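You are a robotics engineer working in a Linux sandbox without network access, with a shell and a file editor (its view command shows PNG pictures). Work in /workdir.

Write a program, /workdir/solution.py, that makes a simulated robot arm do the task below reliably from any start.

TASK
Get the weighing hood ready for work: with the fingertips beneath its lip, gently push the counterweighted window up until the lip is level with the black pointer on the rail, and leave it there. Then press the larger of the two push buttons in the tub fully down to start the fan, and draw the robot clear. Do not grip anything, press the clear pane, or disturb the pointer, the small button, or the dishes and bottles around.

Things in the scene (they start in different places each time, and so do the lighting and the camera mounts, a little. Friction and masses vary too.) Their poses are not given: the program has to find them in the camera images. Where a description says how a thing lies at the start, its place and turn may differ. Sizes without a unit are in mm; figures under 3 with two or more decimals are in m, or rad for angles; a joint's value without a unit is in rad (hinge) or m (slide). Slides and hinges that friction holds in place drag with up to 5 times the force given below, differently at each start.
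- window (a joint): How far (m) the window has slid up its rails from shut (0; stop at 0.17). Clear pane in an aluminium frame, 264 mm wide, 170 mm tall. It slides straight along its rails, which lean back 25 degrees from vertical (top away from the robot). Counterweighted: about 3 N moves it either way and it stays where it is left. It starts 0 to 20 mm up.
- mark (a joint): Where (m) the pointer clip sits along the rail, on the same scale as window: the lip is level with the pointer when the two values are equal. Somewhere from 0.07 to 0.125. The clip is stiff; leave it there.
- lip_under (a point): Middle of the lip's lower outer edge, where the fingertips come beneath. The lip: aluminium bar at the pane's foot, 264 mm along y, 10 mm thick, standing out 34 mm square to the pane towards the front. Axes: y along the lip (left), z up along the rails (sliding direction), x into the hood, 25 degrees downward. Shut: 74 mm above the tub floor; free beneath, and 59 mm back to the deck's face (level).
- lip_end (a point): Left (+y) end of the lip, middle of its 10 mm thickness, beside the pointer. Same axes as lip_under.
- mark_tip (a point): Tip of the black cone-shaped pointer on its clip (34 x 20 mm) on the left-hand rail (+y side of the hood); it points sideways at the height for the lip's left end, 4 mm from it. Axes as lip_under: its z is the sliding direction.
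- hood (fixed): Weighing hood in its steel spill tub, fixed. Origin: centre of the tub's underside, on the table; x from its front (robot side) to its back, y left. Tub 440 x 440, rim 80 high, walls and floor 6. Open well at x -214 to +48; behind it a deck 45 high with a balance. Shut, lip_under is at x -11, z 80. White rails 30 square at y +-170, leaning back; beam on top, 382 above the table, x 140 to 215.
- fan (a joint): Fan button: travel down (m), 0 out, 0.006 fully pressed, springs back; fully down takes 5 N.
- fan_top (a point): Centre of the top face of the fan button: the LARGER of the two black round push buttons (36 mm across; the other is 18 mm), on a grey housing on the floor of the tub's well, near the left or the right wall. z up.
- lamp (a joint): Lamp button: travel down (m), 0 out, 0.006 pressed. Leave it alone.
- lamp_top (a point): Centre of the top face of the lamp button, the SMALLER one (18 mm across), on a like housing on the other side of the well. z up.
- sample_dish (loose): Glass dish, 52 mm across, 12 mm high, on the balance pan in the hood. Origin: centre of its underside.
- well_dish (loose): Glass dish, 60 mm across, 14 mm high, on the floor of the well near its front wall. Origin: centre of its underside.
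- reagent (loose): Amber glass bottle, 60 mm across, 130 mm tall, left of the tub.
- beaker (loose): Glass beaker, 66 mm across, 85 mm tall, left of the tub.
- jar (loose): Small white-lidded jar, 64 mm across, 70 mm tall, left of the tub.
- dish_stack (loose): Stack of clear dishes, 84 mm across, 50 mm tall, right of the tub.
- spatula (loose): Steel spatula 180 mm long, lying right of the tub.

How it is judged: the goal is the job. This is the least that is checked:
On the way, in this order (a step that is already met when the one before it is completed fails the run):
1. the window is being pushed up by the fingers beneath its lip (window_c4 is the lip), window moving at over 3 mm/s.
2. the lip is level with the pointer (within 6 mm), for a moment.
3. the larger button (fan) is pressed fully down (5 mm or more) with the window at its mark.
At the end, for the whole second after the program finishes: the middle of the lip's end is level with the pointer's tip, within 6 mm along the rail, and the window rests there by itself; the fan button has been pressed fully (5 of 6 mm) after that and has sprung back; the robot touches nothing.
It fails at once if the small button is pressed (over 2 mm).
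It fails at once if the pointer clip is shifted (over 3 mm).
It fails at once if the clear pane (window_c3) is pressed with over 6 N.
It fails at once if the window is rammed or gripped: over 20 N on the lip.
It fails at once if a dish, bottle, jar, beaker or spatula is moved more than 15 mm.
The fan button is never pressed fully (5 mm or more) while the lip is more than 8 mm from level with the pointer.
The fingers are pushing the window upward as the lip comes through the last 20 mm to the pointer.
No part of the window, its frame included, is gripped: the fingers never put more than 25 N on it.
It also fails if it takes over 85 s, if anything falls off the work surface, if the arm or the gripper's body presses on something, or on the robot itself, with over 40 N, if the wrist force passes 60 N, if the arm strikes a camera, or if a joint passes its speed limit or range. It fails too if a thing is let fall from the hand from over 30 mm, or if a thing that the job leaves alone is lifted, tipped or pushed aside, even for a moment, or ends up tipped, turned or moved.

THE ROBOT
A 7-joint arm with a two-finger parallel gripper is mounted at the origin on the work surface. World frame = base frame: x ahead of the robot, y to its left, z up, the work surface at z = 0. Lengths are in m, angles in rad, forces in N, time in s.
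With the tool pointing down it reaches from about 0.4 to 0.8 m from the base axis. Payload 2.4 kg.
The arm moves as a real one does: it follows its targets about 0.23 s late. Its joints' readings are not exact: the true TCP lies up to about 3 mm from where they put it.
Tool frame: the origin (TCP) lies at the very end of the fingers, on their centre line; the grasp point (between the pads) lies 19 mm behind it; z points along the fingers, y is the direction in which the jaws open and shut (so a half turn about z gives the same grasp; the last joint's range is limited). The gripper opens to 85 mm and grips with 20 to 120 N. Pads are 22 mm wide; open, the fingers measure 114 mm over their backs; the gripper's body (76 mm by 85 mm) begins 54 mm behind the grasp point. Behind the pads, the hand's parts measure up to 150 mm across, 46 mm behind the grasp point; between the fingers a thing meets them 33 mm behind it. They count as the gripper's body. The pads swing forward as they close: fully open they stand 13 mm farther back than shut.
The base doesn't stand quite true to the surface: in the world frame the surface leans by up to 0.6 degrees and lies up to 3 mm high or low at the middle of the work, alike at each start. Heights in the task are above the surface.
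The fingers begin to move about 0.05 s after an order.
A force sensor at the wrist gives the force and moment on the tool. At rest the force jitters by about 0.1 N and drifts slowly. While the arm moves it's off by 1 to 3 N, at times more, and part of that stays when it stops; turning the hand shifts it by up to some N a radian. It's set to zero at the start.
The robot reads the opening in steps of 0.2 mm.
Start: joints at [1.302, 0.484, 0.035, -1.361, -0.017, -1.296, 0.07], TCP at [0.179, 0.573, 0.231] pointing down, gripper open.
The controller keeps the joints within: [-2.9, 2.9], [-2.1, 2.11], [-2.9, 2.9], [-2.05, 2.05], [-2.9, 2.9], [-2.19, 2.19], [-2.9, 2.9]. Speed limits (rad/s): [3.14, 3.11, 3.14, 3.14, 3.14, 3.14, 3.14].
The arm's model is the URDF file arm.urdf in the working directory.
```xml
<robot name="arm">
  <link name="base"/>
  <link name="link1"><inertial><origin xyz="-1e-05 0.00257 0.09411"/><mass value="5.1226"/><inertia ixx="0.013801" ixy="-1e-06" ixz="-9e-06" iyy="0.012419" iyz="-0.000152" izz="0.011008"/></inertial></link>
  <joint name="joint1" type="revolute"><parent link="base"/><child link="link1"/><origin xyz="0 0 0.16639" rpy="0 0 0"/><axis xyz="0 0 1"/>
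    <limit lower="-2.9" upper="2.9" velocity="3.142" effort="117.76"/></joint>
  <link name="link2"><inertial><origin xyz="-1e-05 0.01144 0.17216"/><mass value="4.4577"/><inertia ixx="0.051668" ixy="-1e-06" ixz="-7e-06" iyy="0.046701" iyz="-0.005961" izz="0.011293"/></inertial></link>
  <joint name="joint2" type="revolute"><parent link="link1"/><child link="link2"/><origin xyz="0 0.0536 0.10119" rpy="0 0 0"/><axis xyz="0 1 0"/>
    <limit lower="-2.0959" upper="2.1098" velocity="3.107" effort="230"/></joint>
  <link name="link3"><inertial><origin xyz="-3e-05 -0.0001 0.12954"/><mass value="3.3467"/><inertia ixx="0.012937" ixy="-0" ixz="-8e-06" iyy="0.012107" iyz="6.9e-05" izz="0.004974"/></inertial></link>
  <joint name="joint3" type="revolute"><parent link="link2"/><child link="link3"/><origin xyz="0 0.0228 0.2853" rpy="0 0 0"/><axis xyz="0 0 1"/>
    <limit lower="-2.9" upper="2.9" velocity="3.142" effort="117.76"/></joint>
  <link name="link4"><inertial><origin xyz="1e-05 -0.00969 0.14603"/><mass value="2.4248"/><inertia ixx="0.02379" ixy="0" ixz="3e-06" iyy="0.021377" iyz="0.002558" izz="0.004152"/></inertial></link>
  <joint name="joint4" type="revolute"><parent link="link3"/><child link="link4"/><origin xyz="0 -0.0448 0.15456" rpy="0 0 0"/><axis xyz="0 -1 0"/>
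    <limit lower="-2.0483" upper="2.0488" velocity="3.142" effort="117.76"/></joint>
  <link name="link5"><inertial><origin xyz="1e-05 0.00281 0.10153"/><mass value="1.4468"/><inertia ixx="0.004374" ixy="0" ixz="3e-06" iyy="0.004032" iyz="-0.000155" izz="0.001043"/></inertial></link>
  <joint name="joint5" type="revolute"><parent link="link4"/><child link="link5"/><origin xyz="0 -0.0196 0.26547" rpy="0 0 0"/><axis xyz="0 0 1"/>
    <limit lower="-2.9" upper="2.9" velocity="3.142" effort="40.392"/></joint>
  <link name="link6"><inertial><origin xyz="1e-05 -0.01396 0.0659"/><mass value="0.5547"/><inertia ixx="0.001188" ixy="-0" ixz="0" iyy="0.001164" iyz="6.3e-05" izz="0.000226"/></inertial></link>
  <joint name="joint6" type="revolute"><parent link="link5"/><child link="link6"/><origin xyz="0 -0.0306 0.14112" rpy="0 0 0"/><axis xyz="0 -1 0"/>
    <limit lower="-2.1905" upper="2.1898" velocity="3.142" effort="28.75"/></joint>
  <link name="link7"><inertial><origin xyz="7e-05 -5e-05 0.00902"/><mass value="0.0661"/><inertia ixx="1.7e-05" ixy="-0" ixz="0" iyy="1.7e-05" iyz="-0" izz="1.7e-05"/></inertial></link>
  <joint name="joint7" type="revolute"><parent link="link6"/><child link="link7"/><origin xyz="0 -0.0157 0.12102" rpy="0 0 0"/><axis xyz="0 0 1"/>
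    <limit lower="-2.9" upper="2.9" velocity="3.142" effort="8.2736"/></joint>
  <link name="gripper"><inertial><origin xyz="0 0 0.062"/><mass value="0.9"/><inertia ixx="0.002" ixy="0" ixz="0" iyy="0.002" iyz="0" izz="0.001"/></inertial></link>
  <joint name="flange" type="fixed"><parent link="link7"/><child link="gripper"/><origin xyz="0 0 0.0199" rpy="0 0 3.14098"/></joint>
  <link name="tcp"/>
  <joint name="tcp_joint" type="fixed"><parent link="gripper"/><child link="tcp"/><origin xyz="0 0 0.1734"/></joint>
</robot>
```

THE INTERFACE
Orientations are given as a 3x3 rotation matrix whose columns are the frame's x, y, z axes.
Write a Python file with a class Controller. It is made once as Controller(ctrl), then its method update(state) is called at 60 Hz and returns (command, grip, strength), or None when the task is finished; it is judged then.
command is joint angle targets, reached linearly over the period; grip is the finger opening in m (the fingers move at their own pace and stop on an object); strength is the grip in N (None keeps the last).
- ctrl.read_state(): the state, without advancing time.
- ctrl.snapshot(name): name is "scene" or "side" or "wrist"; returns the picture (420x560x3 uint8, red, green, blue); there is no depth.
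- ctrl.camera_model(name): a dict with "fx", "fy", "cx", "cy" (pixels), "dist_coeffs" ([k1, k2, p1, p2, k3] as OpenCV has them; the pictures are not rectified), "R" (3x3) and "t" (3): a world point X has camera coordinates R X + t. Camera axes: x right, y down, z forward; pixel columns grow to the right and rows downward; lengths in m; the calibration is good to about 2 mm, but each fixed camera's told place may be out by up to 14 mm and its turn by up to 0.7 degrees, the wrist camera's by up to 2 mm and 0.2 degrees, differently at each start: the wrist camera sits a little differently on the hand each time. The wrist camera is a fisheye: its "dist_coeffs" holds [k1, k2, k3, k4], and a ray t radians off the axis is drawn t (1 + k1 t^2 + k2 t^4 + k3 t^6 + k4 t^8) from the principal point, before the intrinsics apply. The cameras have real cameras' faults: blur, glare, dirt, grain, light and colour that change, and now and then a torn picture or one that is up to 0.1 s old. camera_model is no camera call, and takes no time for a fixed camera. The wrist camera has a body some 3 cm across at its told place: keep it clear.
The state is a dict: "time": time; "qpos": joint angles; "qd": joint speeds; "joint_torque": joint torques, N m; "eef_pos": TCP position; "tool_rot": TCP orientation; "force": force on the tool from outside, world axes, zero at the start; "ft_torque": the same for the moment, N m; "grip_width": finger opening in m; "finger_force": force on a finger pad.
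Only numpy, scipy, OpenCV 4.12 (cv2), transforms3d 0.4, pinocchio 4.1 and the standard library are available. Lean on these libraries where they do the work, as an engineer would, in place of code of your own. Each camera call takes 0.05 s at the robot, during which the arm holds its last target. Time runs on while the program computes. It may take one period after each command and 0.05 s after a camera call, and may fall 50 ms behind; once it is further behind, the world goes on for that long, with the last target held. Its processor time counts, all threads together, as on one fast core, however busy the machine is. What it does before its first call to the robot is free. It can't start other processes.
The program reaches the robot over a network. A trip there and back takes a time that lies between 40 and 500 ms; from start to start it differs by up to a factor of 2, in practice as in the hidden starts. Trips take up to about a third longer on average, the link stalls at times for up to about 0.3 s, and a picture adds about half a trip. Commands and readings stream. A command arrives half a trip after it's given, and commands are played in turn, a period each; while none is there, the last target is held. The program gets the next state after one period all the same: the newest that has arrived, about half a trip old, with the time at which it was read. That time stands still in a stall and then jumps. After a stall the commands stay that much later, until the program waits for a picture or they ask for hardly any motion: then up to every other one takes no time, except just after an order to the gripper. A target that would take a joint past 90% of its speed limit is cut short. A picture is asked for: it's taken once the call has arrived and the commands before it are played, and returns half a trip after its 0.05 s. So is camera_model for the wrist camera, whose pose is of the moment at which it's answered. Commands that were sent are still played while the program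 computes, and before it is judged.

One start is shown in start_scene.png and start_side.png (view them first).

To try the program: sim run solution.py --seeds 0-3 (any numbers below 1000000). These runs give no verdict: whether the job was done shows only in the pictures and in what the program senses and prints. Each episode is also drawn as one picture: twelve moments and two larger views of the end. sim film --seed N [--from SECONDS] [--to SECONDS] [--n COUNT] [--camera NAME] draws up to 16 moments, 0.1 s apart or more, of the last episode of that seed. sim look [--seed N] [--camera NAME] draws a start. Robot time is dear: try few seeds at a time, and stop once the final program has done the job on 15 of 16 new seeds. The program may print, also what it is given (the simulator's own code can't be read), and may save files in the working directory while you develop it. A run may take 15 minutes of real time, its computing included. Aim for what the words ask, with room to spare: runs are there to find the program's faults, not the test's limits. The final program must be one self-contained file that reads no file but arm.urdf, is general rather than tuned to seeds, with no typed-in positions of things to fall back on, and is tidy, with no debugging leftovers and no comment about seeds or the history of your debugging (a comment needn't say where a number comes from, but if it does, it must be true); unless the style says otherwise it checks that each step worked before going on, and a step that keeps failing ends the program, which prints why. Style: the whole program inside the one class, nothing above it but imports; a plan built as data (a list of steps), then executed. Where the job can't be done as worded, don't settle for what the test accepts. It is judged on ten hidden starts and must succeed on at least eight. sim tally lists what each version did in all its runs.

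```bash
cd /workdir && ls -la && cat arm.urdf | head -50 && sim --help; nproc; python3 --version
```

View /workdir/start_scene.png

View /workdir/start_side.png

```text
total 656
drwxr-xr-x  3 agent agent   4096 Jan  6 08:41 .
drwxr-xr-x 23 root  root    4096 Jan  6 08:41 ..
-rw-r--r--  1 agent agent   3470 Jan  1  1970 arm.urdf
drwxr-xr-x  2 agent agent   4096 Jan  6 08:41 pics
-rw-r--r--  1 agent agent 318505 Jan  1  1970 start_scene.png
-rw-r--r--  1 agent agent 334258 Jan  1  1970 start_side.png
<robot name="arm">
  <link name="base"/>
  <link name="link1"><inertial><origin xyz="-1e-05 0.00257 0.09411"/><mass value="5.1226"/><inertia ixx="0.013801" ixy="-1e-06" ixz="-9e-06" iyy="0.012419" iyz="-0.000152" izz="0.011008"/></inertial></link>
  <joint name="joint1" type="revolute"><parent link="base"/><child link="link1"/><origin xyz="0 0 0.16639" rpy="0 0 0"/><axis xyz="0 0 1"/>
    <limit lower="-2.9" upper="2.9" velocity="3.142" effort="117.76"/></joint>
  <link name="link2"><inertial><origin xyz="-1e-05 0.01144 0.17216"/><mass value="4.4577"/><inertia ixx="0.051668" ixy="-1e-06" ixz="-7e-06" iyy="0.046701" iyz="-0.005961" izz="0.011293"/></inertial></link>
  <joint name="joint2" type="revolute"><parent link="link1"/><child link="link2"/><origin xyz="0 0.0536 0.10119" rpy="0 0 0"/><axis xyz="0 1 0"/>
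    <limit lower="-2.0959" upper="2.1098" velocity="3.107" effort="230"/></joint>
  <link name="link3"><inertial><origin xyz="-3e-05 -0.0001 0.12954"/><mass value="3.3467"/><inertia ixx="0.012937" ixy="-0" ixz="-8e-06" iyy="0.012107" iyz="6.9e-05" izz="0.004974"/></inertial></link>
  <joint name="joint3" type="revolute"><parent link="link2"/><child link="link3"/><origin xyz="0 0.0228 0.2853" rpy="0 0 0"/><axis xyz="0 0 1"/>
    <limit lower="-2.9" upper="2.9" velocity="3.142" effort="117.76"/></joint>
  <link name="link4"><inertial><origin xyz="1e-05 -0.00969 0.14603"/><mass value="2.4248"/><inertia ixx="0.02379" ixy="0" ixz="3e-06" iyy="0.021377" iyz="0.002558" izz="0.004152"/></inertial></link>
  <joint name="joint4" type="revolute"><parent link="link3"/><child link="link4"/><origin xyz="0 -0.0448 0.15456" rpy="0 0 0"/><axis xyz="0 -1 0"/>
    <limit lower="-2.0483" upper="2.0488" velocity="3.142" effort="117.76"/></joint>
  <link name="link5"><inertial><origin xyz="1e-05 0.00281 0.10153"/><mass value="1.4468"/><inertia ixx="0.004374" ixy="0" ixz="3e-06" iyy="0.004032" iyz="-0.000155" izz="0.001043"/></inertial></link>
  <joint name="joint5" type="revolute"><parent link="link4"/><child link="link5"/><origin xyz="0 -0.0196 0.26547" rpy="0 0 0"/><axis xyz="0 0 1"/>
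    <limit lower="-2.9" upper="2.9" velocity="3.142" effort="40.392"/></joint>
  <link name="link6"><inertial><origin xyz="1e-05 -0.01396 0.0659"/><mass value="0.5547"/><inertia ixx="0.001188" ixy="-0" ixz="0" iyy="0.001164" iyz="6.3e-05" izz="0.000226"/></inertial></link>
  <joint name="joint6" type="revolute"><parent link="link5"/><child link="link6"/><origin xyz="0 -0.0306 0.14112" rpy="0 0 0"/><axis xyz="0 -1 0"/>
    <limit lower="-2.1905" upper="2.1898" velocity="3.142" effort="28.75"/></joint>
  <link name="link7"><inertial><origin xyz="7e-05 -5e-05 0.00902"/><mass value="0.0661"/><inertia ixx="1.7e-05" ixy="-0" ixz="0" iyy="1.7e-05" iyz="-0" izz="1.7e-05"/></inertial></link>
  <joint name="joint7" type="revolute"><parent link="link6"/><child link="link7"/><origin xyz="0 -0.0157 0.12102" rpy="0 0 0"/><axis xyz="0 0 1"/>
    <limit lower="-2.9" upper="2.9" velocity="3.142" effort="8.2736"/></joint>
  <link name="gripper"><inertial><origin xyz="0 0 0.062"/><mass value="0.9"/><inertia ixx="0.002" ixy="0" ixz="0" iyy="0.002" iyz="0" izz="0.001"/></inertial></link>
  <joint name="flange" type="fixed"><parent link="link7"/><child link="gripper"/><origin xyz="0 0 0.0199" rpy="0 0 3.14098"/></joint>
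  <link name="tcp"/>
  <joint name="tcp_joint" type="fixed"><parent link="gripper"/><child link="tcp"/><origin xyz="0 0 0.1734"/></joint>
</robot>usage: sim [-h] {run,look,film,tally} ...

positional arguments:
  {run,look,film,tally}

options:
  -h, --help            show this help message and exit
4
Python 3.13.15
```

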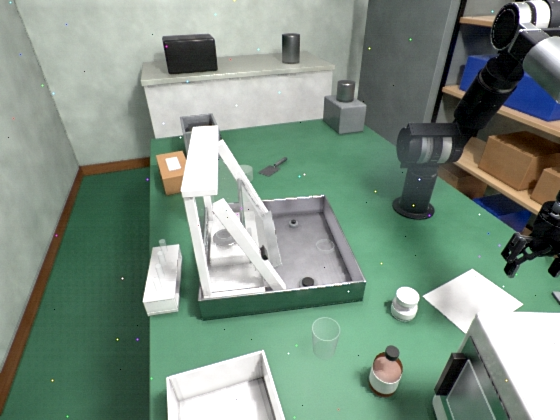

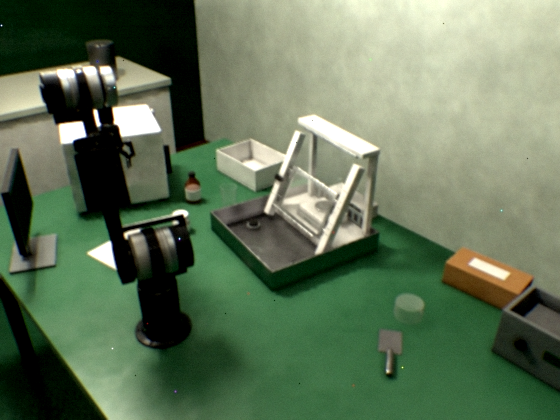

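```bash
cd /workdir && sim run --help; sim look --help; sim film --help; sim tally; ls pics; sim look --seed 1 --camera wrist; sim look --seed 1; python3 -c "import matplotlib; print(matplotlib.__version__)"; pip list 2>/dev/null
```

```text
usage: sim run [-h] [--seeds SEEDS] [--film] program

positional arguments:
  program

options:
  -h, --help     show this help message and exit
  --seeds SEEDS
  --film
usage: sim look [-h] [--seed SEED] [--camera CAMERA]

options:
  -h, --help       show this help message and exit
  --seed SEED
  --camera CAMERA
usage: sim film [-h] [--seed SEED] [--from START] [--to STOP] [--n N]
                [--camera CAMERA]

options:
  -h, --help       show this help message and exit
  --seed SEED
  --from START
  --to STOP
  --n N
  --camera CAMERA
no runs yet
picture: /workdir/pics/look_1.png
picture: /workdir/pics/look_2.png
Traceback (most recent call last):
  File "<string>", line 1, in <module>
    import matplotlib; print(matplotlib.__version__)
    ^^^^^^^^^^^^^^^^^
ModuleNotFoundError: No module named 'matplotlib'
```

View /workdir/pics/look_1.png

View /workdir/pics/look_2.png

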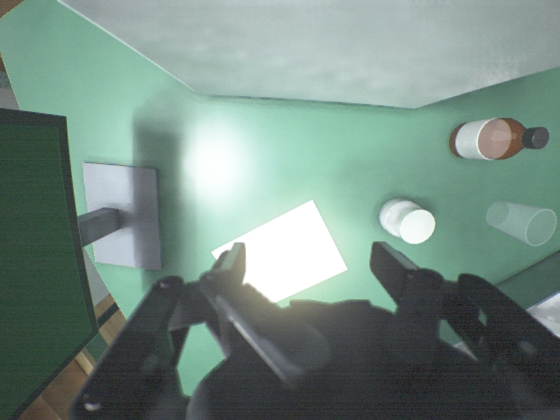

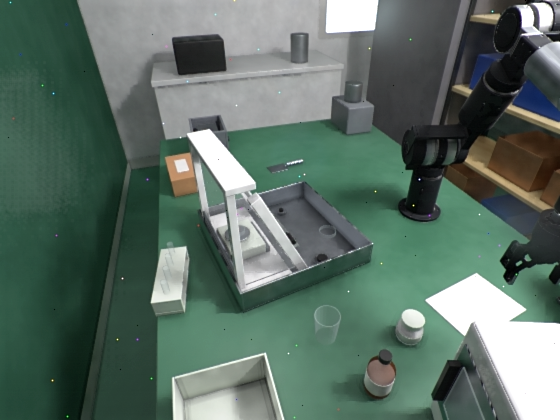

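```bash
cd /workdir && for s in 2 3 4 5 6 7; do sim look --seed $s --camera scene; sim look --seed $s --camera side; done; ls pics; python3 -c "
import cv2,numpy as np
im=[cv2.imread(f'pics/look_{i}.png') for i in range(3,15)]
print(im[0].shape)
cv2.imwrite('pics/m1.png',np.vstack([np.hstack(im[0:6:2]),np.hstack(im[6::2])]))
cv2.imwrite('pics/m2.png',np.vstack([np.hstack(im[1:6:2]),np.hstack(im[7::2])]))
"
```

```text
picture: /workdir/pics/look_3.png
picture: /workdir/pics/look_4.png
picture: /workdir/pics/look_5.png
picture: /workdir/pics/look_6.png
picture: /workdir/pics/look_7.png
picture: /workdir/pics/look_8.png
picture: /workdir/pics/look_9.png
picture: /workdir/pics/look_10.png
picture: /workdir/pics/look_11.png
picture: /workdir/pics/look_12.png
picture: /workdir/pics/look_13.png
picture: /workdir/pics/look_14.png
look_1.png
look_10.png
look_11.png
look_12.png
look_13.png
look_14.png
look_2.png
look_3.png
look_4.png
look_5.png
look_6.png
look_7.png
look_8.png
look_9.png
(420, 560, 3)
```

View /workdir/pics/m1.png

View /workdir/pics/m2.png

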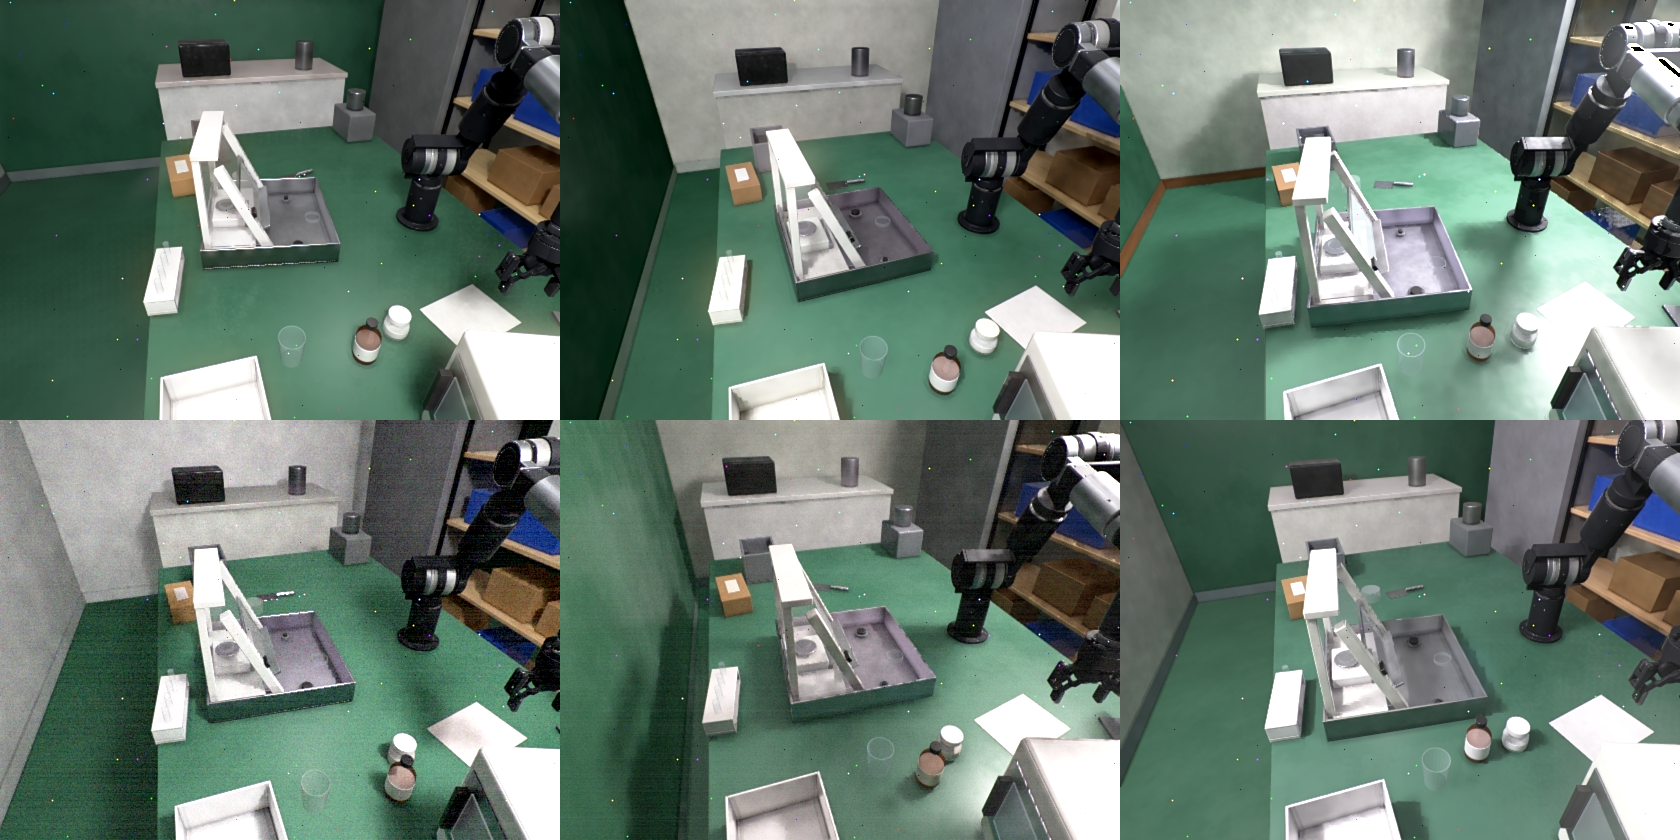

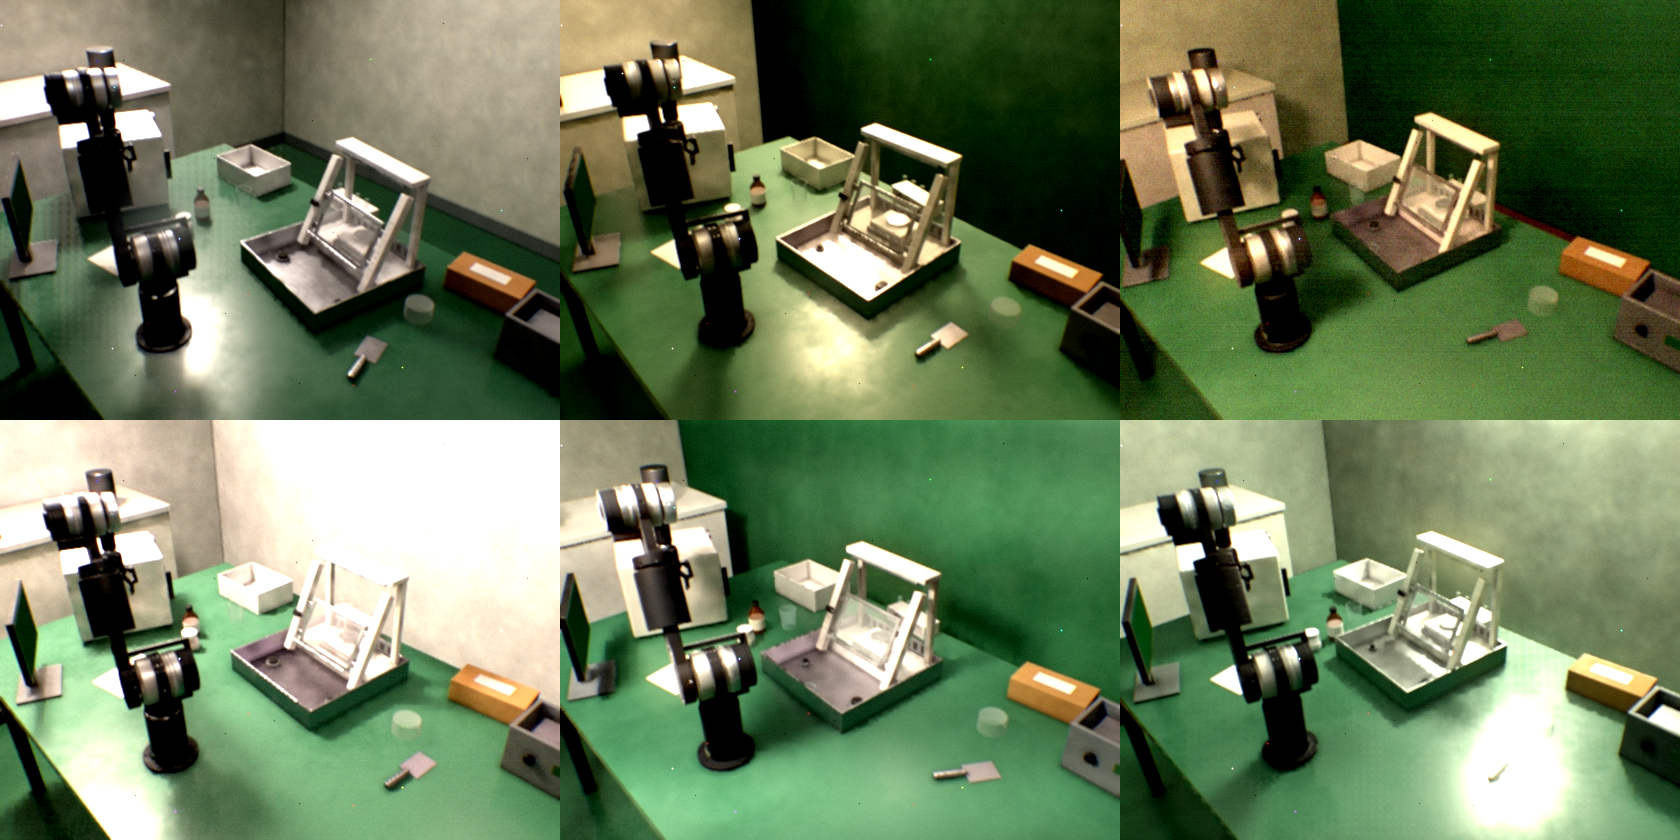

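```bash
cd /workdir && mkdir -p data && cat > probe0.py <<'E'
import numpy as np, pickle, time, os
class Controller:
    def __init__(s, ctrl):
        s.c=ctrl; s.n=0
        d={}
        st=ctrl.read_state(); print(st)
        d['st']=st
        for n in ['scene','side','wrist']:
            d[n]=ctrl.snapshot(n); print(n,ctrl.read_state()['time'])
            d[n+'_m']=ctrl.camera_model(n); print(d[n+'_m'],ctrl.read_state()['time'])
        pickle.dump(d,open('data/p0.pkl','wb'))
        s.q=st['qpos']
    def update(s,st):
        s.n+=1
        print(s.n,st['time'])
        if s.n>20: return None
        return s.q,0.085,None
E
sim run probe0.py --seeds 0; ls data pics
```

```text
seed 0: ran (2.23 s)
  peaks (forces smoothed over 0.04 s; joint_speed as a share of its limit): {'wrist_N': 0.02, 'joint_speed': 0.0}
  printed:
    {'time': 0.0, 'qpos': array([ 1.30166614,  0.48552345,  0.03538949, -1.36104771, -0.01701375,
           -1.29653424,  0.07012703]), 'qd': array([-0.0010921 , -0.00043169, -0.00092707,  0.00025816,  0.00081744,
            0.00271841, -0.00024519]), 'joint_torque': array([ 2.74716032e-01, -3.53791627e+01, -1.39567167e+00,  1.65979935e+01,
           -5.97898485e-01, -5.39606270e-03,  1.05241798e-02]), 'eef_pos': array([0.17882605, 0.57263653, 0.23062087]), 'tool_rot': array([[ 2.98114613e-01,  9.54529991e-01, -4.17526662e-04],
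           [ 9.54529299e-01, -2.98114901e-01, -1.15039397e-03],
           [-1.22255646e-03, -5.55921790e-05, -9.99999251e-01]]), 'force': array([0., 0., 0.]), 'ft_torque': array([-0.00220189, -0.00142426, -0.00331199]), 'finger_force': 0.0, 'grip_width': 0.085478}
    scene 0.1083
    {'fx': 341.8625, 'fy': 341.38124999999997, 'cx': 283.56, 'cy': 212.11625, 'dist_coeffs': array([-0.05513,  0.06234, -0.00062,  0.00087, -0.02063]), 'R': array([[-0.95004312,  0.31208654,  0.00447934],
           [ 0.18057149,  0.56128215, -0.80768576],
           [-0.25458202, -0.76652746, -0.58959617]]), 't': array([ 0.49302534, -0.00255707,  1.33810753])} 0.1083
    side 0.2417
    {'fx': 529.4333333333334, 'fy': 529.4333333333334, 'cx': 294.20000000000005, 'cy': 221.98333333333332, 'dist_coeffs': array([-0.0024,  0.    ,  0.    ,  0.    ,  0.    ]), 'R': array([[ 0.71787364, -0.69601827, -0.01469678],
           [-0.3671902 , -0.36061583, -0.85739581],
           [ 0.59146326,  0.62089837, -0.51444769]]), 't': array([-0.36805826,  0.30556689,  1.52364163])} 0.2417
    wrist 0.4333
    {'fx': 207.41875000000002, 'fy': 207.9, 'cx': 279.5, 'cy': 209.5, 'dist_coeffs': array([0.3497, 0.0012, 0.    , 0.    ]), 'R': array([[ 9.54628454e-01, -2.97799421e-01,  1.40423768e-04],
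           [-2.87601420e-01, -9.21815103e-01,  2.59889089e-01],
           [-7.72653754e-02, -2.48137905e-01, -9.65638463e-01]]), 't': array([0.0209646 , 0.54595333, 0.53357161])} 0.5
    1 0.5
    2 0.5083
    3 0.525
    4 0.55
    5 0.5667
    6 0.575
    7 0.6
    8 0.6083
    9 0.625
    10 0.65
    11 0.6583
    12 0.675
    13 0.7
    14 0.7167
    15 0.7167
    16 0.7167
    17 0.7167
    18 0.775
    19 0.8
    20 0.8083
    21 0.8167
seed 0 drawn, picture: /workdir/pics/film_1_0.png
1 run
data:
p0.pkl

pics:
film_1_0.png
look_1.png
look_10.png
look_11.png
look_12.png
look_13.png
look_14.png
look_2.png
look_3.png
look_4.png
look_5.png
look_6.png
look_7.png
look_8.png
look_9.png
m1.png
m2.png
```

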